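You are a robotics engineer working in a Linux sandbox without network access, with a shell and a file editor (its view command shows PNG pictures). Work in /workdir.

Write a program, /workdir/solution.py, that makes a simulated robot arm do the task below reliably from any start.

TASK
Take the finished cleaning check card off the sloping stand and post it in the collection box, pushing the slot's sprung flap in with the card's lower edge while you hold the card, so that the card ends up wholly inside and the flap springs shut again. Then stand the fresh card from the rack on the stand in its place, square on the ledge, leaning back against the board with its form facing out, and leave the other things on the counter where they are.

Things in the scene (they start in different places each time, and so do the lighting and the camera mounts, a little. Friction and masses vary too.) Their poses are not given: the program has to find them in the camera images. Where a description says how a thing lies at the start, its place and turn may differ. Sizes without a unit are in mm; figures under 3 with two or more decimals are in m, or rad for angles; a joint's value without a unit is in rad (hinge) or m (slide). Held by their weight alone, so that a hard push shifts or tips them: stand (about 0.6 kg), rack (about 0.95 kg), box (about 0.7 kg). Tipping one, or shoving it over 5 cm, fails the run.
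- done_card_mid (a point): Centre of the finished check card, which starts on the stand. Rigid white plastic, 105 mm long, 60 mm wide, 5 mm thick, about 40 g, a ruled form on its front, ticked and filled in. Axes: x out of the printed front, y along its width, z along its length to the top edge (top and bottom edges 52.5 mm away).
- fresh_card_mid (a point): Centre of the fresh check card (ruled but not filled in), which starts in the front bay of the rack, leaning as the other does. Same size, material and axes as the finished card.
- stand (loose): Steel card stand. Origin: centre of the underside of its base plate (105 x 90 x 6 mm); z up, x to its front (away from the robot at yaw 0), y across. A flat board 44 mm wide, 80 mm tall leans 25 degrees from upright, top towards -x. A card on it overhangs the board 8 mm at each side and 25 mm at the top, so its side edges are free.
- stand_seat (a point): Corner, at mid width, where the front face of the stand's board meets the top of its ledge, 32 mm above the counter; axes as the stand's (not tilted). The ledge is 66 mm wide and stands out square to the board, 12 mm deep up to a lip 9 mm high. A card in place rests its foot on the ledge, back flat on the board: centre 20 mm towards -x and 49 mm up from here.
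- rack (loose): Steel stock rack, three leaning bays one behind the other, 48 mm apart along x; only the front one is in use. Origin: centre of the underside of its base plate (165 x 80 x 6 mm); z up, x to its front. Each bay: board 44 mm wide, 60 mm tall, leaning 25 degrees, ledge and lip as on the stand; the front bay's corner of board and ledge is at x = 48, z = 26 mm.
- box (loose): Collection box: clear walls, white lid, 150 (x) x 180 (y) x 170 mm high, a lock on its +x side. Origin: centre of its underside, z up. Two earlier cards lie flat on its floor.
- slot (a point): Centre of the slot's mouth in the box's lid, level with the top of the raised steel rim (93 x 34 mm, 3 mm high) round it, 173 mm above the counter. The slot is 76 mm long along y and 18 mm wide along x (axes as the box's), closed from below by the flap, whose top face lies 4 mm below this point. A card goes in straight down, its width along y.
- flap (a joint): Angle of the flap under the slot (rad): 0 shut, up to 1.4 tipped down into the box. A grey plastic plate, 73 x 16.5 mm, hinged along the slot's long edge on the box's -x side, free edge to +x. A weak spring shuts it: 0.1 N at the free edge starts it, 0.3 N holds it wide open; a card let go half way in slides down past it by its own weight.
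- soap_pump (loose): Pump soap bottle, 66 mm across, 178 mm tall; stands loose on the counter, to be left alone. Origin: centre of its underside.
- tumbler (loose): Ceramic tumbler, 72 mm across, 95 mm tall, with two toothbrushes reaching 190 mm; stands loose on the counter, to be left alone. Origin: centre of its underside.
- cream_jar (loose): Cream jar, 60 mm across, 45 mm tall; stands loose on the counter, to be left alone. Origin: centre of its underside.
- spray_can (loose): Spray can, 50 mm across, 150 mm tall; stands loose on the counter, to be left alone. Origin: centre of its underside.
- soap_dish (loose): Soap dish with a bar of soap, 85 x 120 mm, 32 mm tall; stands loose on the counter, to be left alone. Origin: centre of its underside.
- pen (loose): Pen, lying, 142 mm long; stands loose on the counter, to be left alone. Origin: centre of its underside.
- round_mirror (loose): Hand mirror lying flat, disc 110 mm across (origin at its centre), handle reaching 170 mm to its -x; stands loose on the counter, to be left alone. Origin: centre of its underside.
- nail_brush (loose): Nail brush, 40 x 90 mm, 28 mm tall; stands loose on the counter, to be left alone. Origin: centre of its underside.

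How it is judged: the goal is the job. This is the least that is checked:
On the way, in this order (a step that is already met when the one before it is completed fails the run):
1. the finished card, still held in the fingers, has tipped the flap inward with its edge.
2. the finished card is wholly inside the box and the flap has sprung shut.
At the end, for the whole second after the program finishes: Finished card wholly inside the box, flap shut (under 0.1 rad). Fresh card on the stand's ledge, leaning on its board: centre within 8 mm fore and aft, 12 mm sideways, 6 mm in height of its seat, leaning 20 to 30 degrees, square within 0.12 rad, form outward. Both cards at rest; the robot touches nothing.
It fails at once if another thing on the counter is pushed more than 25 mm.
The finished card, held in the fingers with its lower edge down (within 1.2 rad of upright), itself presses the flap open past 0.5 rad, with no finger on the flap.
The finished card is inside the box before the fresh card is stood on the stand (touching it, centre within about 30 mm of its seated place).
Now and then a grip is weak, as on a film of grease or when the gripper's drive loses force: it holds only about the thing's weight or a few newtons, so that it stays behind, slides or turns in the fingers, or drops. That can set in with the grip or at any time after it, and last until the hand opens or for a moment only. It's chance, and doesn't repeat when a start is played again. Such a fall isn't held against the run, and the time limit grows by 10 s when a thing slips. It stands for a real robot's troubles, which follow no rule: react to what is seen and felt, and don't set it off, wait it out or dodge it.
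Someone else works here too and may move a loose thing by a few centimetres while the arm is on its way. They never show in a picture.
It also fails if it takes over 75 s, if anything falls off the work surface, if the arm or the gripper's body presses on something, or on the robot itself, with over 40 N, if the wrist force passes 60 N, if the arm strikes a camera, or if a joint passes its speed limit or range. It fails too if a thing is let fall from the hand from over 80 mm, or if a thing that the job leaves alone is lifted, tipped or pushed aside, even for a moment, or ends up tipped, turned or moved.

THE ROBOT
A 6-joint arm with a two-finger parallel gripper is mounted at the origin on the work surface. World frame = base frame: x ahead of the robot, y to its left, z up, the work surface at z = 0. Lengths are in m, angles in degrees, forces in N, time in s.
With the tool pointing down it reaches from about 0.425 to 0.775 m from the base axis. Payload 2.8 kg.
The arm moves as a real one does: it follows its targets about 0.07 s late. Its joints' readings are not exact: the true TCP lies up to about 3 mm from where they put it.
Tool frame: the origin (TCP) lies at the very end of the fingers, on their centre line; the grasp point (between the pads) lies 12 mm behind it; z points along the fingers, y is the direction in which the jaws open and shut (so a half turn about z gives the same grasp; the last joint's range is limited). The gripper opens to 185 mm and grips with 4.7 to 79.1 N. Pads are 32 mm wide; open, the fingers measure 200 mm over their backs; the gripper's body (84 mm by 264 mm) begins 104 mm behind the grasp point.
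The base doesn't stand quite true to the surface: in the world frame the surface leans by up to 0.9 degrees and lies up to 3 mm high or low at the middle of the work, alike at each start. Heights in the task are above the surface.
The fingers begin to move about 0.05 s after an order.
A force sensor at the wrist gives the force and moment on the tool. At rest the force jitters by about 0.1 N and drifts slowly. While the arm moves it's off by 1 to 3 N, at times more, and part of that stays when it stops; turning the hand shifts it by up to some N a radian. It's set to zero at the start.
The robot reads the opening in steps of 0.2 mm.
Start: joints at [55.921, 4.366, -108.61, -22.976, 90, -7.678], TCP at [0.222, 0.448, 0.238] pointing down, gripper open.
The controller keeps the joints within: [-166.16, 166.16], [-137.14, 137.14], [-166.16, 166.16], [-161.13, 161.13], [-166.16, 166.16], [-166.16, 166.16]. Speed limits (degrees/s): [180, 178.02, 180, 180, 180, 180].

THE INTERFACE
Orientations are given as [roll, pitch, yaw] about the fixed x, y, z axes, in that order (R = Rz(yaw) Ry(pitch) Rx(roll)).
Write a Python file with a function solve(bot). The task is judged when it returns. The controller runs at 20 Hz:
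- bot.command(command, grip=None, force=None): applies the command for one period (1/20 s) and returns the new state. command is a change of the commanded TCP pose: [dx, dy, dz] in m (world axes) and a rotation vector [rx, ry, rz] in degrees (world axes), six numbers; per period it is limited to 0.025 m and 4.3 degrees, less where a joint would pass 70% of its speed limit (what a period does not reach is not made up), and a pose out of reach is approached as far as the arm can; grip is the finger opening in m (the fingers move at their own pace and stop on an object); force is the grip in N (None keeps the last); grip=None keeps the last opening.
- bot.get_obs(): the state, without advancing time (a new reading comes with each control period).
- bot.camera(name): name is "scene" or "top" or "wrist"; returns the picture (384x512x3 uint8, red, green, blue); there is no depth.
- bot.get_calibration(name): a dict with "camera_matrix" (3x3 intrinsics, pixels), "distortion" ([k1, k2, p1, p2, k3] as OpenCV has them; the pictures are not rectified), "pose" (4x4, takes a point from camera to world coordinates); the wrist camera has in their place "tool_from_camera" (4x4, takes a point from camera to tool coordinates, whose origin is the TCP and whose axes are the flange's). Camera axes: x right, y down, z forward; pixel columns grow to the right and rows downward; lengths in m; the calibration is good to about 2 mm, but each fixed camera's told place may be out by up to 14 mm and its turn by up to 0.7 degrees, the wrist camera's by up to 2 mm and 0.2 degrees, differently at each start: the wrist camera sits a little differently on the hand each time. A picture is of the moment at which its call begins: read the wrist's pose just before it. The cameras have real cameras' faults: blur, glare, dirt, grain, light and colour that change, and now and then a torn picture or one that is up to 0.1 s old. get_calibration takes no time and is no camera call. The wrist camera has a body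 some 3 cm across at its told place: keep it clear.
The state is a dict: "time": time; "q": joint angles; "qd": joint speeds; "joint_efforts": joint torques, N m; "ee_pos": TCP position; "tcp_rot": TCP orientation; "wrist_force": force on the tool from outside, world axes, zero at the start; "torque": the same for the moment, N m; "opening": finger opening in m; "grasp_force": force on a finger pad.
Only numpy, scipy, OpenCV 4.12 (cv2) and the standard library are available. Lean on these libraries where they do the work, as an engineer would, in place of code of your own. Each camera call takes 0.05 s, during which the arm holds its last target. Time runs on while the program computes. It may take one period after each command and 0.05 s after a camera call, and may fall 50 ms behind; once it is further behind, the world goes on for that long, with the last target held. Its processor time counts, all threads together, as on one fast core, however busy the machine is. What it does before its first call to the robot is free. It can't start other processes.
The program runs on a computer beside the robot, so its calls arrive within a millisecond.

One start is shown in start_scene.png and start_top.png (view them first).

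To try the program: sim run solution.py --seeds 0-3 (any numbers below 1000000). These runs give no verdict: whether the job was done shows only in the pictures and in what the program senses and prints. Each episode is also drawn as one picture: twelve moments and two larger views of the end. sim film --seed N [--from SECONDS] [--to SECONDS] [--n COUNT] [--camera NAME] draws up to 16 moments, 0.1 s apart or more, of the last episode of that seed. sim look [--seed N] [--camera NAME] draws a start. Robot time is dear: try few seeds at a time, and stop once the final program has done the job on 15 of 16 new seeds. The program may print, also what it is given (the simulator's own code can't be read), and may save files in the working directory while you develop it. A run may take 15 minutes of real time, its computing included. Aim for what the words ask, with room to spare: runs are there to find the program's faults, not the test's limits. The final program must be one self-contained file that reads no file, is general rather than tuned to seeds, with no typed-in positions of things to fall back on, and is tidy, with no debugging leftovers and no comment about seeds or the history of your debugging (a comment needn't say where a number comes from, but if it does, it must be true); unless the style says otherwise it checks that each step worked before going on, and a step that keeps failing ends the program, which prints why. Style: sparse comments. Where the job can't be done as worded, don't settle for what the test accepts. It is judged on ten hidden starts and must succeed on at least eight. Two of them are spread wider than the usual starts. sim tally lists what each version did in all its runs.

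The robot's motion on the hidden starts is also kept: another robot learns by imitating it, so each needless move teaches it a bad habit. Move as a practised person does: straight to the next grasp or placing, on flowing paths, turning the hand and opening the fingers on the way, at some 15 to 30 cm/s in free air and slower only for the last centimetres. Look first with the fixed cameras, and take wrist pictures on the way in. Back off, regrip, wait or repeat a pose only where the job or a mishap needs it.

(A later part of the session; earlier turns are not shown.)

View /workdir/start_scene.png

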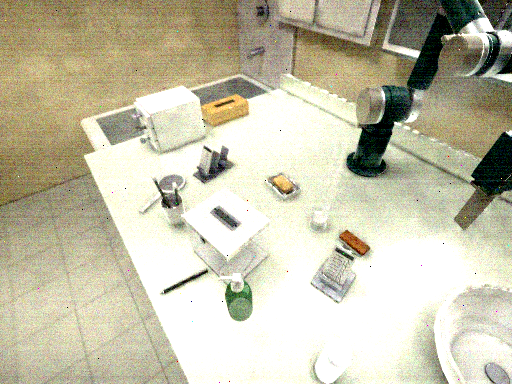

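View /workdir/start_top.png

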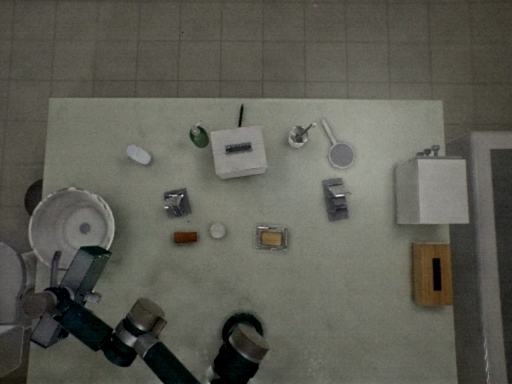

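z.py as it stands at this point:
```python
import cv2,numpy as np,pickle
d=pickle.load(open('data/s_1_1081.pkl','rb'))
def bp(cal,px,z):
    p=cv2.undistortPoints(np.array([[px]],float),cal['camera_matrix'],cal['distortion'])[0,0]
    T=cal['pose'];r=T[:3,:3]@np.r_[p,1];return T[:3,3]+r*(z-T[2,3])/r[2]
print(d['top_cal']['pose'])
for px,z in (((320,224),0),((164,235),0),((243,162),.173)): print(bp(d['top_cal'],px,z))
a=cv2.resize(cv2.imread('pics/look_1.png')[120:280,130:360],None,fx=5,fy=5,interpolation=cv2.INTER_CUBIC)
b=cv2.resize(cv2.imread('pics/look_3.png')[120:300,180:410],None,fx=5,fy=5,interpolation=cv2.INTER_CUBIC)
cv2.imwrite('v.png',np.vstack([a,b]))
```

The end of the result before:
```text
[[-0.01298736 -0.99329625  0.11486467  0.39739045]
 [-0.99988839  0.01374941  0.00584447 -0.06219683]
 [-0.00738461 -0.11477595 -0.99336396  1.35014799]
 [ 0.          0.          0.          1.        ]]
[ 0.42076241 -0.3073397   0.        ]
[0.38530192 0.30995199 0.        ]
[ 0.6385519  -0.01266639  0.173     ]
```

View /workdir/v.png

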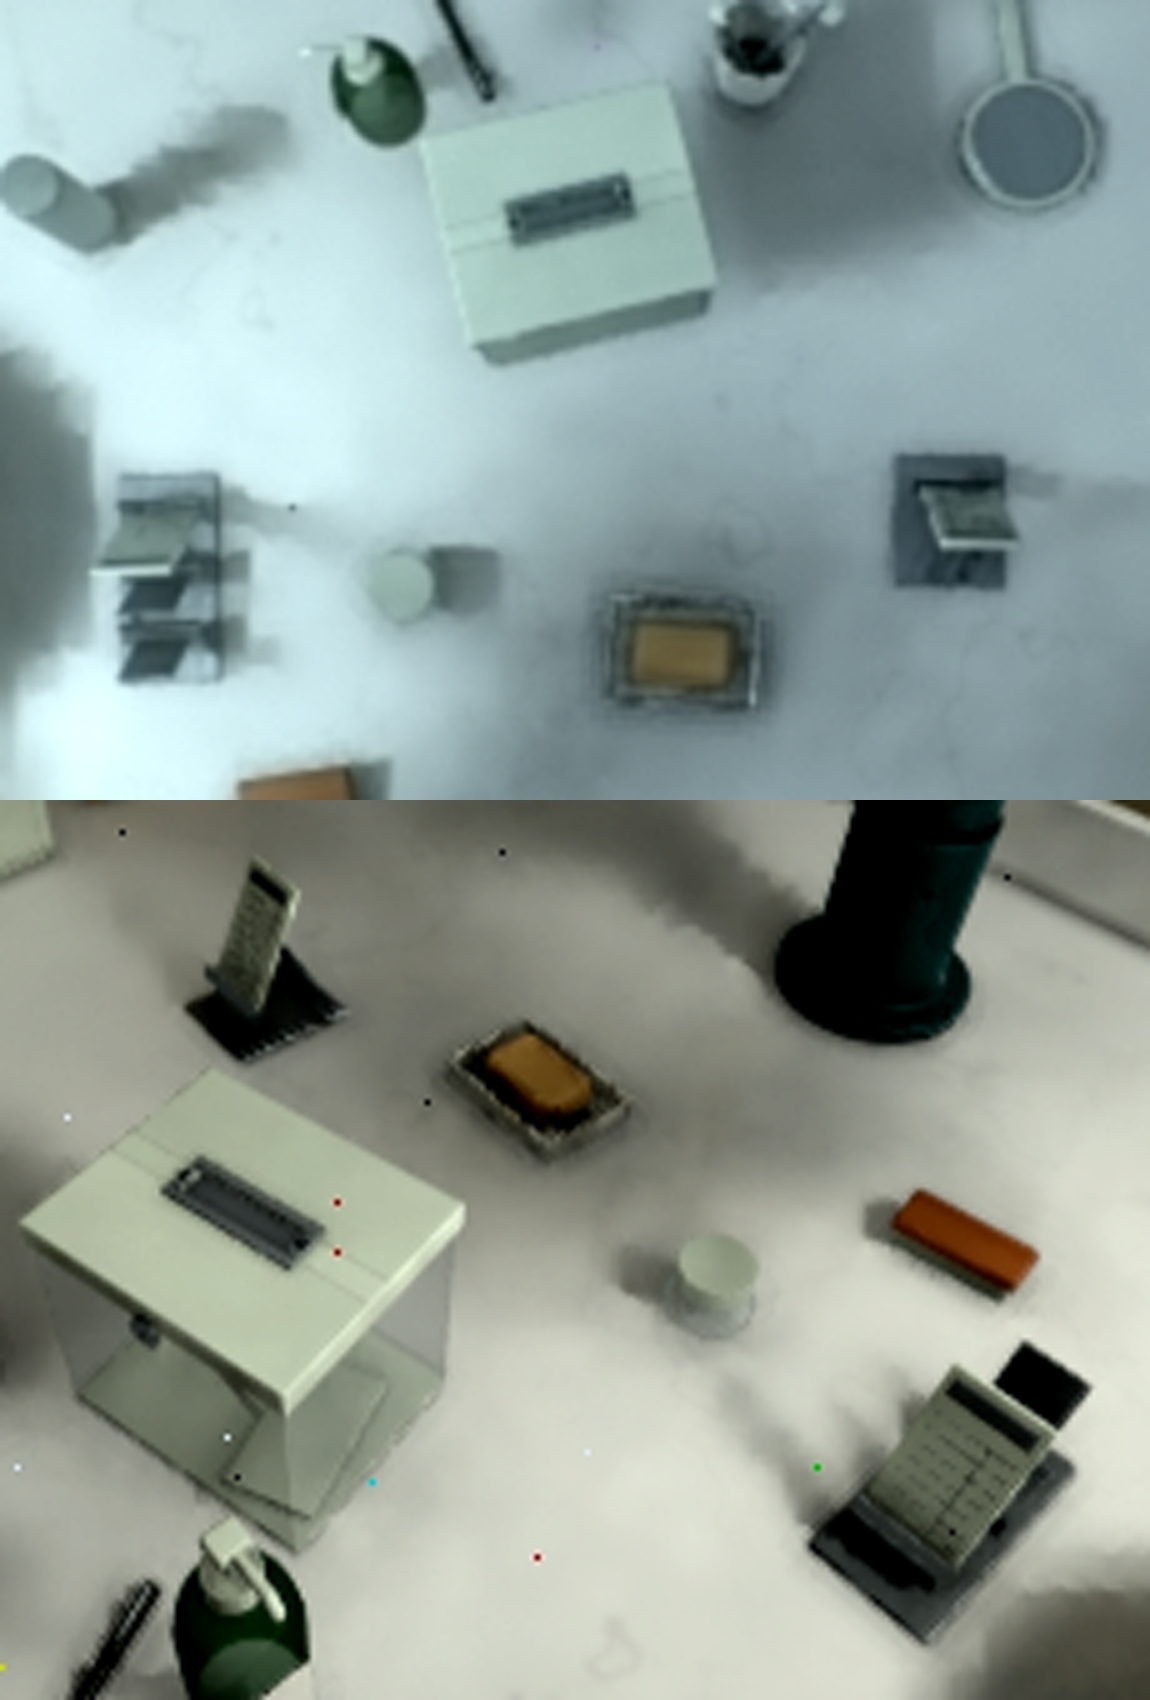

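```bash
cd /workdir; sed -i 's/s_1_1081/s_0_1082/' z.py; python3 z.py; cat > cap1.py <<'E'
import numpy as np, pickle, time
from scipy.spatial.transform import Rotation as Ro
def solve(bot):
    o=bot.get_obs(); log=[o]; pics=[]
    st={'p':o['ee_pos'].copy(),'R':Ro.from_euler('xyz',o['tcp_rot'],degrees=True)}
    cmds=[]
    def go(p,yaw,tilt,grip=None,snap=True,oy=0):
        R=Ro.from_euler('z',oy,degrees=True)*Ro.from_euler('y',-tilt,degrees=True)*Ro.from_euler('xyz',[180,0,yaw],degrees=True)
        p=np.array(p);dp=p-st['p'];rv=(R*st['R'].inv()).as_rotvec(degrees=True)
        n=int(max(np.linalg.norm(dp)/.011,np.linalg.norm(rv)/2.2,6))
        s=np.linspace(0,1,n+1);s=s*s*(3-2*s)
        for ds in np.diff(s):
            log.append(bot.command(np.r_[dp*ds,rv*ds],grip=grip));cmds.append(np.r_[dp*ds,rv*ds])
        st['p']=p;st['R']=R
        for _ in range(4): log.append(bot.command(np.zeros(6)));cmds.append(np.zeros(6))
        o=bot.get_obs()
        print(np.round(p-o['ee_pos'],4),np.round((R*Ro.from_euler('xyz',o['tcp_rot'],degrees=True).inv()).as_rotvec(degrees=True),2),o['q'].round(1),o['wrist_force'].round(2),o['opening'])
        if snap: pics.append((o,bot.camera('wrist'),bot.camera('scene')))
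    rack=np.array([.37,.31,0]);stand=np.array([.405,-.295,0]);box=np.array([.62,0,0])
    go(rack+[-.03,0,.25],90,25,.04)
    go(rack+[-.01,0,.17],90,25,.04)
    go(rack+[.03,0,.2],90,0,.04)
    go(rack+[.0,0,.2],0,0,.1)
    go(rack+[-.01,0,.17],0,25,.1)
    go(box+[0,0,.3],0,0,0.005)
    go(box+[0,0,.3],90,0,0.005)
    go(box+[0,0,.21],90,0,0.0)
    go(box+[0,-.1,.3],90,0,0.04,snap=False)
    go(stand+[-.08,0,.25],90,25,.04)
    go(stand+[-.05,0,.17],90,25,.04)
    go(stand+[0,0,.2],0,0,.1)
    go(stand+[-.05,0,.17],-90,25,.04)
    pickle.dump(dict(log=log,cmds=cmds,pics=pics,cal={n:bot.get_calibration(n) for n in ('scene','top','wrist')}),open('/workdir/data/ex1.pkl','wb'))
E
time sim run cap1.py --seeds 1; python3 -c "
import pickle,cv2,numpy as np
d=pickle.load(open('data/ex1.pkl','rb'))
im=[p[1][...,::-1] for p in d['pics']]
print([i.mean() for i in im])
im=[np.clip(255*(i/np.percentile(i,99))**.6,0,255).astype('u1') for i in im]
cv2.imwrite('v.png',np.vstack([np.hstack(im[i:i+3]) for i in range(0,12,3)]))
"
```

View /workdir/v.png

```text
[[-0.0196309  -0.99206539  0.12418084  0.36979613]
 [-0.99966044  0.02160476  0.01456821 -0.04872529]
 [-0.01713551 -0.12385269 -0.99215265  1.36460159]
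 [ 0.          0.          0.          1.        ]]
[ 0.40445555 -0.28322658  0.        ]
[0.37286691 0.34156138 0.        ]
[0.62599044 0.01129537 0.173     ]
seed 1: ran (20.4 s)
  peaks (forces smoothed over 0.04 s; joint_speed as a share of its limit): {'wrist_N': 4.8, 'joint_speed': 0.7}
  printed:
    [ 0.0005 -0.0005 -0.0016] [-0.2   0.03 -0.07] [  44.3   -4.7 -137.7  -61.6   73.   -48.5] [-0.31  0.92  0.94] 0.040205
    [-0.0002  0.0001  0.0014] [ 0.19 -0.12 -0.03] [  42.3   15.  -145.4  -89.2   73.4  -50.6] [-0.42  1.29  0.85] 0.040018
    [ 0.0006 -0.0013 -0.0018] [-0.36  2.86  0.05] [  31.     7.3 -116.2  -36.1   88.8  -59. ] [0.47 0.92 0.  ] 0.040018
    [0.0035 0.0001 0.0043] [ 2.4  -0.1  -0.03] [  33.4    5.5 -116.1  -30.2   88.1   33.4] [-1.53  0.26  0.36] 0.100045
    [ 0.003  -0.0022  0.0018] [ 2.12 -1.61  0.73] [  43.2   12.8 -142.5  -81.3   72.5   41. ] [-2.41  0.04 -0.56] 0.100045
    [ 0.002  -0.0007 -0.001 ] [ 2.29 -1.17 -0.  ] [ -5.1  21.1 -72.8  -3.   87.6  -5. ] [-1.81  0.18  0.41] 0.005049
    [ 0.002  -0.0012  0.002 ] [ 1.48  2.18 -0.13] [ -5.5  18.7 -79.4 -10.5  88.7 -95.7] [0.68 0.66 0.32] 0.005049
    [ 0.0038 -0.0011  0.0025] [ 1.44  2.12 -0.1 ] [ -5.6  22.7 -93.2 -28.1  88.8 -95.7] [0.48 0.99 0.05] 0.000374
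    [ 0.001   0.0009 -0.0002] [1.48 2.54 0.07] [ -15.    19.8  -77.9  -10.5   89.2 -105. ] [ 0.52  0.59 -0.03] 0.040018
    [ 0.0016 -0.0006  0.0003] [1.46 2.36 0.49] [ -66.9  -14.1 -140.9  -49.8  114.4 -153.9] [0.02 0.83 0.78] 0.040018
    [ 0.0049 -0.0025 -0.0001] [0.8  2.18 0.51] [ -62.9    7.5 -150.4  -82.   113.5 -149.6] [0.2  0.77 1.46] 0.040018
    [ 0.0035 -0.0006 -0.0045] [ 2.42 -1.28 -0.09] [ -42.5    6.6 -114.6  -31.9   87.3  -42.6] [-1.77  0.05  0.03] 0.100045
    [ 0.0032 -0.0005 -0.0039] [-1.21 -2.32 -0.74] [ -60.9    3.4 -143.6  -67.2  110.4   30.4] [-2.7   1.95 -0.58] 0.040018
seed 1 drawn, picture: /workdir/pics/film_3_1.png
1 run
[np.float64(19.11277092827691), np.float64(18.451878865559895), np.float64(19.473230997721355), np.float64(22.844829983181423), np.float64(22.81234571668837), np.float64(20.182657877604168), np.float64(19.201580471462673), np.float64(18.819854736328125), np.float64(19.101621839735245), np.float64(19.45449659559462), np.float64(21.842785305447048), np.float64(20.37673780653212)]

real	0m19.643s
user	0m0.029s
sys	0m0.004s
```

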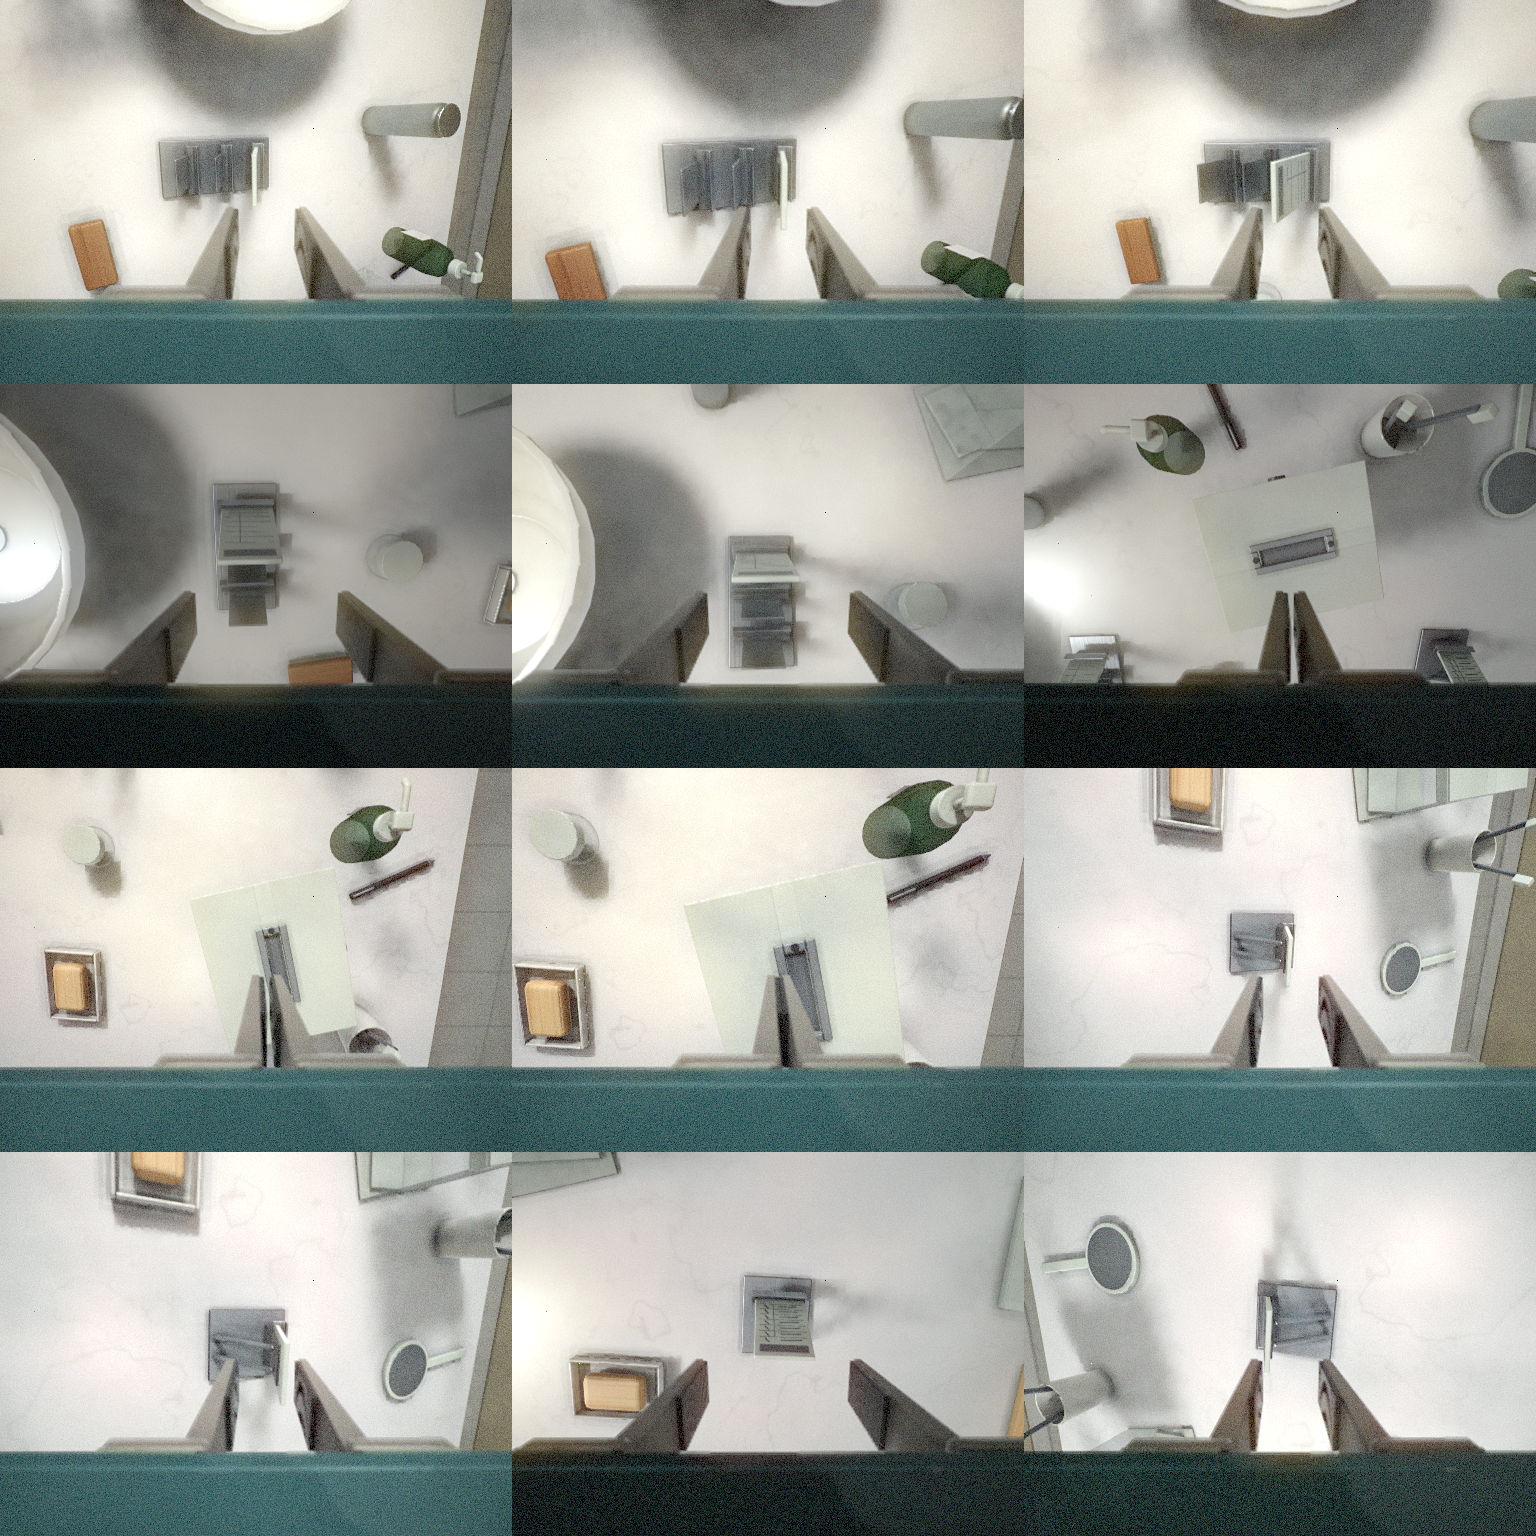

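View /workdir/pics/film_3_1.png

```bash
cd /workdir; cat > a1.py <<'E'
import pickle,numpy as np
from scipy.spatial.transform import Rotation as Ro
np.set_printoptions(precision=2,suppress=True,linewidth=200)
d=pickle.load(open('data/ex1.pkl','rb'))
L=d['log'];p=L[0]['ee_pos'].copy();R=Ro.from_euler('xyz',L[0]['tcp_rot'],degrees=True)
for o,c in list(zip(L[1:],d['cmds']))[:110]:
    p=p+c[:3];R=Ro.from_rotvec(c[3:],degrees=True)*R
    print('%.2f'%o['time'],c[:3]*1e3,c[3:],(p-o['ee_pos'])*1e3,(R*Ro.from_euler('xyz',o['tcp_rot'],degrees=True).inv()).as_rotvec(degrees=True),np.abs(o['qd']).max().round(),o['wrist_force'],round(o['opening'],4))
E
python3 a1.py
```

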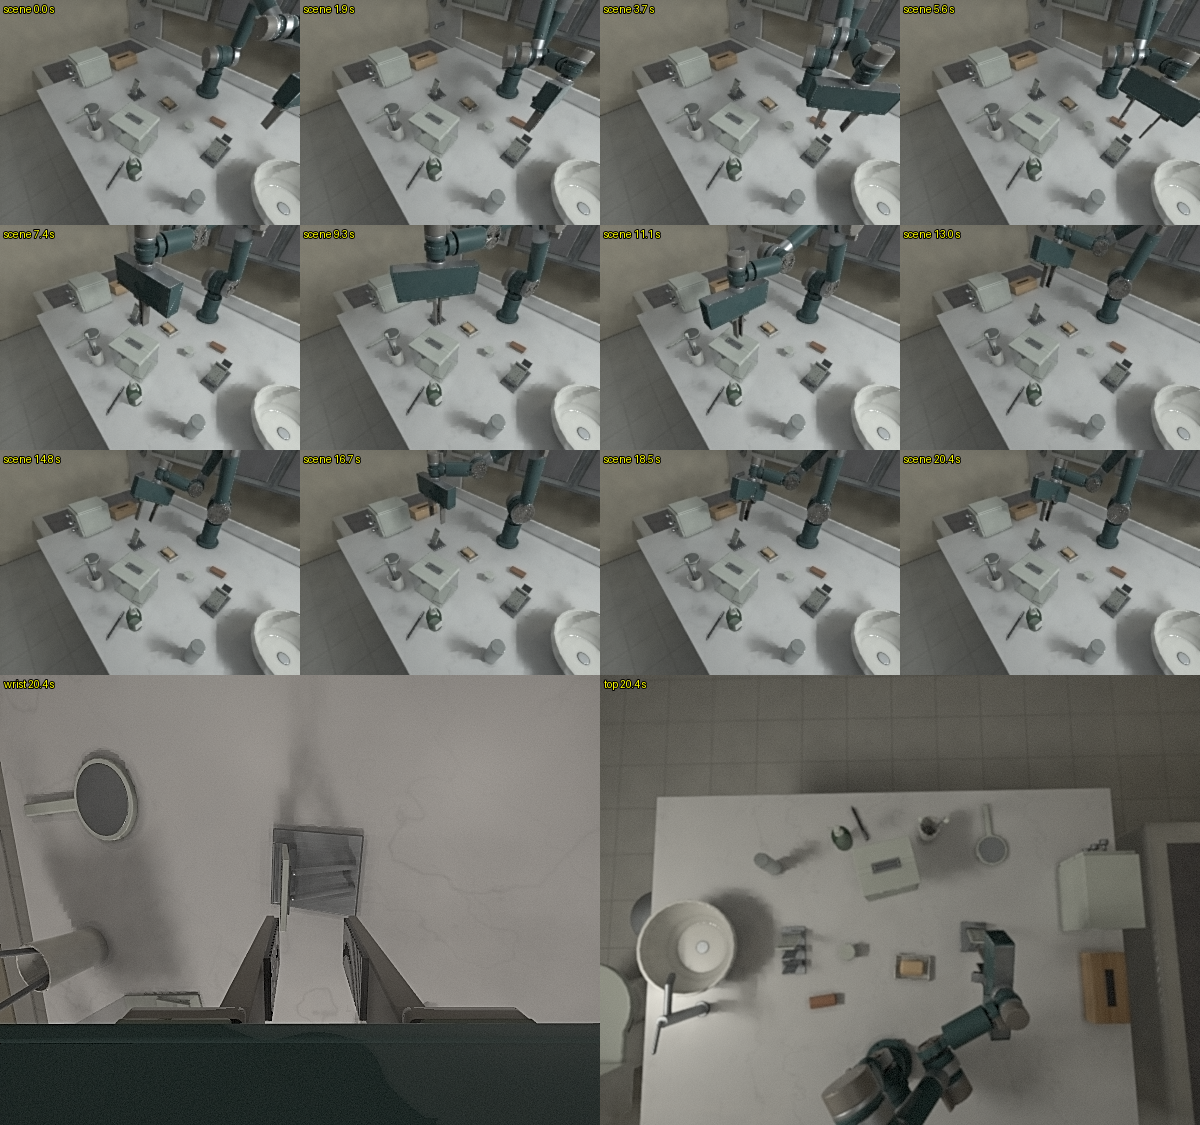

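```text
0.05 [ 1.32 -1.54  0.14] [-0.06 -0.28  0.29] [ 1.33 -1.54  0.12] [-0.06 -0.27  0.29] 0.0 [ 0.05  0.13 -0.23] 0.1846
0.10 [ 3.74 -4.36  0.39] [-0.18 -0.78  0.83] [ 4.41 -5.37  0.07] [-0.22 -0.88  0.81] 14.0 [-0.91  1.53 -0.47] 0.1805
0.15 [ 5.82 -6.78  0.61] [-0.28 -1.21  1.28] [ 6.91 -9.46 -0.25] [-0.4  -1.36  1.26] 24.0 [-0.8   2.53  0.34] 0.173
0.20 [ 7.55 -8.79  0.79] [-0.36 -1.57  1.66] [  9.19 -12.74  -0.31] [-0.55 -1.81  1.72] 36.0 [-0.34  1.65  0.35] 0.1642
0.25 [  8.93 -10.4    0.93] [-0.43 -1.86  1.97] [ 11.11 -15.18  -0.23] [-0.66 -2.2   2.1 ] 46.0 [ 0.33  1.73 -0.76] 0.155
0.30 [  9.96 -11.61   1.04] [-0.48 -2.08  2.2 ] [ 12.54 -17.03  -0.27] [-0.76 -2.5   2.4 ] 55.0 [-0.42  1.34  0.35] 0.1457
0.35 [ 10.66 -12.42   1.11] [-0.51 -2.22  2.35] [ 13.49 -18.34  -0.47] [-0.85 -2.7   2.61] 62.0 [-0.53  1.    0.8 ] 0.1363
0.40 [ 11.   -12.82   1.15] [-0.53 -2.29  2.43] [ 13.99 -19.12  -0.75] [-0.92 -2.8   2.73] 69.0 [0.09 0.64 1.34] 0.127
0.45 [ 11.   -12.82   1.15] [-0.53 -2.29  2.43] [ 14.07 -19.35  -1.04] [-0.97 -2.82  2.76] 73.0 [-0.55  0.78  0.7 ] 0.1176
0.50 [ 10.66 -12.42   1.11] [-0.51 -2.22  2.35] [ 13.77 -18.96  -1.27] [-0.98 -2.75  2.69] 76.0 [-0.14  1.52  1.25] 0.1081
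0.55 [  9.96 -11.61   1.04] [-0.48 -2.08  2.2 ] [ 13.09 -17.97  -1.43] [-0.96 -2.6   2.54] 81.0 [0.46 1.56 1.38] 0.0987
0.60 [  8.93 -10.4    0.93] [-0.43 -1.86  1.97] [ 12.03 -16.33  -1.42] [-0.89 -2.37  2.31] 83.0 [0.21 0.38 0.59] 0.0894
0.65 [ 7.55 -8.79  0.79] [-0.36 -1.57  1.66] [ 10.57 -14.07  -1.27] [-0.79 -2.06  1.99] 80.0 [ 0.3  -0.12 -0.22] 0.08
0.70 [ 5.82 -6.78  0.61] [-0.28 -1.21  1.28] [  8.72 -11.18  -0.87] [-0.63 -1.69  1.59] 72.0 [ 0.5  -0.64 -0.28] 0.0705
0.75 [ 3.74 -4.36  0.39] [-0.18 -0.78  0.83] [ 6.5  -7.64 -0.65] [-0.46 -1.22  1.11] 56.0 [ 0.7  -0.27 -1.01] 0.0611
0.80 [ 1.32 -1.54  0.14] [-0.06 -0.28  0.29] [ 3.72 -3.59 -0.99] [-0.31 -0.61  0.55] 34.0 [ 0.29 -1.58  0.69] 0.0518
0.85 [0. 0. 0.] [0. 0. 0.] [ 1.73 -0.71 -1.  ] [-0.2  -0.2   0.16] 13.0 [ 0.08 -1.03  0.25] 0.0443
0.90 [0. 0. 0.] [0. 0. 0.] [ 0.94 -0.25 -1.34] [-0.2  -0.05  0.02] 4.0 [0.01 0.49 0.19] 0.0415
0.95 [0. 0. 0.] [0. 0. 0.] [ 0.62 -0.49 -1.7 ] [-0.22  0.02 -0.05] 1.0 [-0.12  0.94  0.81] 0.0406
1.00 [0. 0. 0.] [0. 0. 0.] [ 0.5  -0.52 -1.58] [-0.2   0.03 -0.07] 1.0 [-0.31  0.92  0.94] 0.0402
1.15 [ 1.11  0.   -4.43] [0. 0. 0.] [ 1.04 -0.93 -5.82] [-0.21  0.09 -0.1 ] 13.0 [-1.13  0.21 -0.52] 0.04
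1.20 [  2.86   0.   -11.43] [0. 0. 0.] [  1.54  -2.64 -17.92] [-0.59  0.53 -0.15] 47.0 [-1.2   0.85  3.62] 0.04
1.25 [  3.91   0.   -15.63] [0. 0. 0.] [  1.43  -4.22 -29.4 ] [-1.01  1.08 -0.17] 83.0 [-0.85  0.89  5.9 ] 0.04
1.30 [  4.26   0.   -17.03] [0. 0. 0.] [  1.37  -4.46 -34.2 ] [-1.08  1.32 -0.16] 105.0 [-0.73  0.68  5.47] 0.04
1.35 [  3.91   0.   -15.63] [0. 0. 0.] [  1.74  -3.75 -31.42] [-0.85  1.12 -0.14] 110.0 [-0.18  0.8   1.96] 0.04
1.40 [  2.86   0.   -11.43] [0. 0. 0.] [  1.99  -2.28 -22.59] [-0.42  0.65 -0.11] 96.0 [ 1.    1.05 -1.34] 0.04
1.45 [ 1.11  0.   -4.43] [0. 0. 0.] [ 1.6  -0.41 -9.03] [ 0.12  0.06 -0.06] 62.0 [ 1.8   1.36 -3.54] 0.04
1.50 [0. 0. 0.] [0. 0. 0.] [1.3  1.25 2.98] [ 0.61 -0.49 -0.01] 29.0 [ 0.54  0.37 -4.86] 0.04
1.55 [0. 0. 0.] [0. 0. 0.] [1.04 1.56 6.45] [ 0.73 -0.64  0.01] 7.0 [ 0.38  0.69 -3.47] 0.04
1.60 [0. 0. 0.] [0. 0. 0.] [0.29 0.73 4.2 ] [ 0.46 -0.38 -0.01] 5.0 [-0.22  0.95 -0.52] 0.04
1.65 [0. 0. 0.] [0. 0. 0.] [-0.2   0.1   1.44] [ 0.19 -0.12 -0.03] 6.0 [-0.42  1.29  0.85] 0.04
1.80 [0.93 0.   0.7 ] [ 0.    0.58 -0.  ] [ 0.45 -0.76 -1.46] [-0.2   0.71 -0.08] 6.0 [-0.73  1.21  2.21] 0.04
1.85 [2.55 0.   1.92] [ 0.   1.6 -0. ] [ 4.05 -0.03  2.45] [-0.01  1.54 -0.17] 52.0 [-1.9   0.97  1.62] 0.04
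1.90 [3.82 0.   2.86] [ 0.    2.39 -0.  ] [8.39 1.08 8.14] [ 0.35  2.12 -0.29] 97.0 [-2.31  0.61 -1.59] 0.04
1.95 [4.72 0.   3.54] [ 0.    2.95 -0.  ] [10.78  1.36 10.71] [ 0.45  2.86 -0.34] 119.0 [-1.06  0.99 -2.77] 0.04
2.00 [5.26 0.   3.94] [ 0.    3.29 -0.  ] [10.87  0.58  9.31] [ 0.24  4.03 -0.3 ] 123.0 [-0.52  0.85 -0.32] 0.04
2.05 [5.44 0.   4.08] [ 0.   3.4 -0. ] [10.45 -0.32  7.24] [-0.01  5.21 -0.24] 125.0 [-0.13  0.97  1.33] 0.04
2.10 [5.26 0.   3.94] [ 0.    3.29 -0.  ] [10.37 -0.8   6.27] [-0.14  6.01 -0.21] 126.0 [0.02 0.99 1.07] 0.04
2.15 [4.72 0.   3.54] [ 0.    2.95 -0.  ] [10.2  -0.88  6.  ] [-0.17  6.21 -0.19] 126.0 [0.16 1.69 0.34] 0.04
2.20 [3.82 0.   2.86] [ 0.    2.39 -0.  ] [ 9.11 -0.84  5.14] [-0.18  5.81 -0.16] 116.0 [ 1.75  1.3  -2.56] 0.04
2.25 [2.55 0.   1.92] [ 0.   1.6 -0. ] [ 6.06 -1.16  1.64] [-0.32  5.23 -0.07] 88.0 [2.86 0.96 0.14] 0.04
2.30 [0.93 0.   0.7 ] [ 0.    0.58 -0.  ] [ 1.82 -1.73 -2.48] [-0.49  4.38  0.02] 52.0 [3.62 0.92 1.58] 0.04
2.35 [0. 0. 0.] [0. 0. 0.] [-1.33 -2.09 -4.95] [-0.58  3.67  0.09] 20.0 [3.28 0.97 1.92] 0.04
2.40 [0. 0. 0.] [0. 0. 0.] [-1.33 -1.9  -4.39] [-0.53  3.3   0.09] 6.0 [2.06 0.71 2.09] 0.04
2.45 [0. 0. 0.] [0. 0. 0.] [-0.04 -1.51 -2.79] [-0.43  3.    0.06] 3.0 [0.44 0.52 0.04] 0.04
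2.50 [0. 0. 0.] [0. 0. 0.] [ 0.56 -1.26 -1.81] [-0.36  2.86  0.05] 1.0 [0.47 0.92 0.  ] 0.04
2.65 [-0.06  0.    0.  ] [ 0.    0.   -0.17] [ 1.7  -0.65  0.66] [-0.19  2.54 -0.12] 1.0 [0.52 0.91 0.21] 0.04
2.70 [-0.16  0.    0.  ] [ 0.    0.   -0.49] [ 1.73 -0.52  1.16] [-0.14  2.48 -0.6 ] 3.0 [0.52 0.76 0.13] 0.0441
2.75 [-0.26  0.    0.  ] [ 0.    0.   -0.79] [ 1.68 -0.41  1.55] [-0.11  2.43 -0.92] 14.0 [0.69 0.68 0.17] 0.0516
2.80 [-0.36  0.    0.  ] [ 0.    0.   -1.08] [ 1.61 -0.29  1.86] [-0.07  2.38 -1.21] 18.0 [0.59 0.63 0.29] 0.0604
2.85 [-0.45  0.    0.  ] [ 0.    0.   -1.35] [ 1.6  -0.37  2.13] [-0.04  2.33 -1.55] 24.0 [0.83 0.59 0.26] 0.0696
2.90 [-0.53  0.    0.  ] [ 0.   0.  -1.6] [ 1.62 -0.53  2.44] [-0.    2.27 -1.87] 29.0 [0.28 0.78 0.06] 0.0789
2.95 [-0.61  0.    0.  ] [ 0.    0.   -1.84] [ 1.71 -0.73  2.83] [ 0.04  2.2  -2.18] 34.0 [0.03 0.42 0.22] 0.0883
3.00 [-0.69  0.    0.  ] [ 0.    0.   -2.06] [ 1.81 -0.93  3.27] [ 0.09  2.12 -2.46] 39.0 [-0.07  0.54  0.08] 0.0957
3.05 [-0.75  0.    0.  ] [ 0.    0.   -2.26] [ 1.78 -0.9   3.74] [ 0.21  2.07 -2.73] 44.0 [ 0.5  -0.02 -0.18] 0.0985
3.10 [-0.81  0.    0.  ] [ 0.    0.   -2.44] [ 1.74 -0.86  4.25] [ 0.33  2.   -2.97] 48.0 [ 0.28  0.36 -0.01] 0.0995
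3.15 [-0.87  0.    0.  ] [ 0.    0.   -2.61] [ 1.78 -0.82  4.78] [ 0.46  1.93 -3.19] 51.0 [0.65 0.5  0.15] 0.0999
3.20 [-0.92  0.    0.  ] [ 0.    0.   -2.76] [ 1.76 -0.78  5.03] [ 0.57  1.87 -3.39] 55.0 [ 0.97  0.36 -0.46] 0.0999
3.25 [-0.97  0.    0.  ] [ 0.   0.  -2.9] [ 1.7  -0.78  5.08] [ 0.68  1.83 -3.56] 58.0 [ 0.77  0.71 -0.55] 0.1
3.30 [-1.01  0.    0.  ] [ 0.    0.   -3.02] [ 1.65 -0.8   5.06] [ 0.79  1.8  -3.72] 61.0 [ 0.03  0.26 -0.16] 0.1
3.35 [-1.04  0.    0.  ] [ 0.    0.   -3.12] [ 1.61 -0.8   5.05] [ 0.9   1.75 -3.86] 63.0 [-0.36 -0.36 -0.15] 0.1
3.40 [-1.07  0.    0.  ] [ 0.   0.  -3.2] [ 1.63 -0.79  5.09] [ 1.02  1.69 -3.97] 65.0 [ 0.27 -0.24  0.31] 0.1
3.45 [-1.09  0.    0.  ] [ 0.    0.   -3.27] [ 1.65 -0.75  5.15] [ 1.13  1.62 -4.07] 66.0 [-0.04  0.29  0.49] 0.1
3.50 [-1.11  0.    0.  ] [ 0.    0.   -3.32] [ 1.74 -0.69  5.28] [ 1.25  1.53 -4.14] 68.0 [-0.24  0.22 -0.35] 0.1
3.55 [-1.12  0.    0.  ] [ 0.    0.   -3.36] [ 1.86 -0.62  5.43] [ 1.37  1.43 -4.19] 68.0 [-0.2   0.31 -0.32] 0.1
3.60 [-1.12  0.    0.  ] [ 0.    0.   -3.37] [ 2.01 -0.53  5.61] [ 1.48  1.33 -4.22] 69.0 [-0.16 -0.22 -0.74] 0.1
3.65 [-1.12  0.    0.  ] [ 0.    0.   -3.37] [ 2.18 -0.42  5.83] [ 1.59  1.21 -4.23] 69.0 [-0.38 -0.02 -0.64] 0.1
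3.70 [-1.12  0.    0.  ] [ 0.    0.   -3.36] [ 2.38 -0.3   6.04] [ 1.7   1.09 -4.22] 69.0 [-0.53 -0.36 -0.6 ] 0.1
3.75 [-1.11  0.    0.  ] [ 0.    0.   -3.32] [ 2.6  -0.16  6.3 ] [ 1.81  0.96 -4.19] 68.0 [ 0.36  0.05 -0.08] 0.1
3.80 [-1.09  0.    0.  ] [ 0.    0.   -3.27] [ 2.83 -0.04  6.54] [ 1.9   0.83 -4.14] 68.0 [-0.1  -0.14  0.06] 0.1
3.85 [-1.07  0.    0.  ] [ 0.   0.  -3.2] [3.05 0.09 6.77] [ 1.99  0.69 -4.06] 66.0 [-0.39  0.12 -0.35] 0.1
3.90 [-1.04  0.    0.  ] [ 0.    0.   -3.12] [3.29 0.22 7.02] [ 2.07  0.56 -3.97] 65.0 [-1.38 -0.08 -0.12] 0.1
3.95 [-1.01  0.    0.  ] [ 0.    0.   -3.02] [3.5  0.37 7.24] [ 2.15  0.43 -3.85] 63.0 [-1.67 -0.39 -1.05] 0.1
4.00 [-0.97  0.    0.  ] [ 0.   0.  -2.9] [3.68 0.54 7.45] [ 2.23  0.3  -3.71] 61.0 [-1.23  0.1  -0.42] 0.1
4.05 [-0.92  0.    0.  ] [ 0.    0.   -2.76] [3.85 0.73 7.63] [ 2.3   0.19 -3.55] 58.0 [-1.04  0.34  0.15] 0.1
4.10 [-0.87  0.    0.  ] [ 0.    0.   -2.61] [3.99 0.93 7.79] [ 2.37  0.08 -3.37] 55.0 [-1.41 -0.03 -0.19] 0.1
4.15 [-0.81  0.    0.  ] [ 0.    0.   -2.44] [4.11 1.11 7.93] [ 2.44 -0.02 -3.17] 52.0 [-1.07 -0.26  0.34] 0.1
4.20 [-0.75  0.    0.  ] [ 0.    0.   -2.26] [4.2  1.31 8.04] [ 2.5  -0.11 -2.95] 48.0 [-1.45 -0.47  0.07] 0.1
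4.25 [-0.69  0.    0.  ] [ 0.    0.   -2.06] [4.29 1.51 8.14] [ 2.55 -0.19 -2.7 ] 45.0 [-1.47 -0.52 -0.12] 0.1
4.30 [-0.61  0.    0.  ] [ 0.    0.   -1.84] [4.34 1.67 8.18] [ 2.59 -0.25 -2.44] 40.0 [-1.21  0.07  0.02] 0.1
4.35 [-0.53  0.    0.  ] [ 0.   0.  -1.6] [4.4  1.83 8.22] [ 2.64 -0.31 -2.15] 36.0 [-1.55  0.    0.29] 0.1
4.40 [-0.45  0.    0.  ] [ 0.    0.   -1.35] [4.48 1.94 8.27] [ 2.66 -0.36 -1.84] 31.0 [-1.57 -0.05  0.54] 0.1
4.45 [-0.36  0.    0.  ] [ 0.    0.   -1.08] [4.65 1.9  8.29] [ 2.66 -0.42 -1.51] 26.0 [-1.74 -0.21  0.25] 0.1
4.50 [-0.26  0.    0.  ] [ 0.    0.   -0.79] [4.77 1.91 8.28] [ 2.66 -0.46 -1.16] 20.0 [-1.45  0.08  0.5 ] 0.1
4.55 [-0.16  0.    0.  ] [ 0.    0.   -0.49] [4.92 1.91 8.28] [ 2.67 -0.48 -0.79] 15.0 [-1.38  0.03 -0.09] 0.1
4.60 [-0.06  0.    0.  ] [ 0.    0.   -0.17] [4.87 1.72 7.87] [ 2.65 -0.46 -0.38] 8.0 [-1.5  -0.19 -0.09] 0.1
4.65 [0. 0. 0.] [0. 0. 0.] [4.52 1.28 6.95] [ 2.58 -0.37 -0.12] 3.0 [-1.48 -0.38  0.17] 0.1
4.70 [0. 0. 0.] [0. 0. 0.] [4.05 0.79 5.9 ] [ 2.51 -0.26 -0.05] 2.0 [-1.65 -0.23 -0.09] 0.1
4.75 [0. 0. 0.] [0. 0. 0.] [3.68 0.36 4.99] [ 2.44 -0.17 -0.03] 1.0 [-1.47  0.29  0.34] 0.1
4.80 [0. 0. 0.] [0. 0. 0.] [3.47 0.06 4.34] [ 2.4  -0.1  -0.03] 1.0 [-1.53  0.26  0.36] 0.1
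4.95 [-0.23  0.   -0.7 ] [ 0.   -0.58  0.  ] [ 3.1  -0.48  2.68] [ 2.34 -0.59 -0.02] 2.0 [-1.67 -1.01 -0.88] 0.1
5.00 [-0.64  0.   -1.92] [ 0.  -1.6  0. ] [ 1.16 -2.02 -0.73] [ 2.11 -1.59  0.08] 36.0 [-1.06 -0.22  0.42] 0.1
5.05 [-0.95  0.   -2.86] [ 0.   -2.39  0.  ] [-2.31 -3.45 -5.02] [ 1.88 -2.26  0.21] 70.0 [0.04 0.23 1.72] 0.1
5.10 [-1.18  0.   -3.54] [ 0.   -2.95  0.  ] [-4.04 -4.04 -7.5 ] [ 1.76 -2.89  0.34] 98.0 [0.26 0.67 1.49] 0.1
5.15 [-1.31  0.   -3.94] [ 0.   -3.29  0.  ] [-3.94 -3.98 -8.18] [ 1.74 -3.46  0.44] 116.0 [-0.89 -0.14  1.47] 0.1
5.20 [-1.36  0.   -4.08] [ 0.  -3.4  0. ] [-2.76 -3.54 -8.46] [ 1.73 -3.96  0.52] 124.0 [-2.23  0.03  0.38] 0.1
5.25 [-1.31  0.   -3.94] [ 0.   -3.29  0.  ] [-1.77 -3.33 -8.88] [ 1.69 -4.33  0.57] 125.0 [-2.77  0.26 -0.84] 0.1
5.30 [-1.18  0.   -3.54] [ 0.   -2.95  0.  ] [-1.27 -3.41 -8.95] [ 1.65 -4.46  0.63] 126.0 [-2.88 -0.51  0.34] 0.1
5.35 [-0.95  0.   -2.86] [ 0.   -2.39  0.  ] [-0.88 -3.58 -8.31] [ 1.62 -4.19  0.69] 122.0 [-2.76 -0.8   0.15] 0.1
5.40 [-0.64  0.   -1.92] [ 0.  -1.6  0. ] [ 0.12 -3.48 -6.21] [ 1.66 -3.52  0.73] 103.0 [-3.36 -0.4  -0.19] 0.1
5.45 [-0.23  0.   -0.7 ] [ 0.   -0.58  0.  ] [ 2.22 -2.83 -1.87] [ 1.89 -2.69  0.7 ] 64.0 [-3.69 -0.09 -1.2 ] 0.1
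5.50 [0. 0. 0.] [0. 0. 0.] [ 4.25 -2.05  2.63] [ 2.18 -2.17  0.66] 24.0 [-3.99 -0.5  -2.55] 0.1
5.55 [0. 0. 0.] [0. 0. 0.] [ 4.46 -1.97  3.82] [ 2.26 -1.99  0.66] 6.0 [-2.91 -0.05 -2.58] 0.1
5.60 [0. 0. 0.] [0. 0. 0.] [ 3.41 -2.18  2.4 ] [ 2.16 -1.72  0.71] 4.0 [-2.23  0.32  0.01] 0.1
5.65 [0. 0. 0.] [0. 0. 0.] [ 3.01 -2.24  1.84] [ 2.12 -1.61  0.73] 1.0 [-2.41  0.04 -0.56] 0.1
5.80 [ 0.53 -0.63  0.27] [0.   0.05 0.  ] [ 3.1  -2.89  1.46] [ 2.09 -1.44  0.76] 0.0 [-2.46  0.03 -0.55] 0.1
5.85 [ 1.55 -1.85  0.78] [0.   0.15 0.  ] [ 4.19 -4.35  1.74] [ 2.04 -1.25  0.83] 4.0 [-3.22  0.74 -1.17] 0.0959
5.90 [ 2.52 -3.01  1.26] [0.   0.24 0.  ] [ 5.04 -5.65  1.75] [ 2.05 -0.95  0.84] 11.0 [-2.75  1.29  0.67] 0.0885
5.95 [ 3.43 -4.09  1.72] [0.   0.33 0.  ] [ 6.98 -6.53  3.29] [ 2.15 -0.94  0.76] 15.0 [-3.75  0.89 -1.33] 0.0797
6.00 [ 4.28 -5.11  2.14] [0.   0.41 0.  ] [ 8.66 -7.33  4.73] [ 2.24 -0.97  0.73] 20.0 [-3.8  -0.09 -0.96] 0.0705
```

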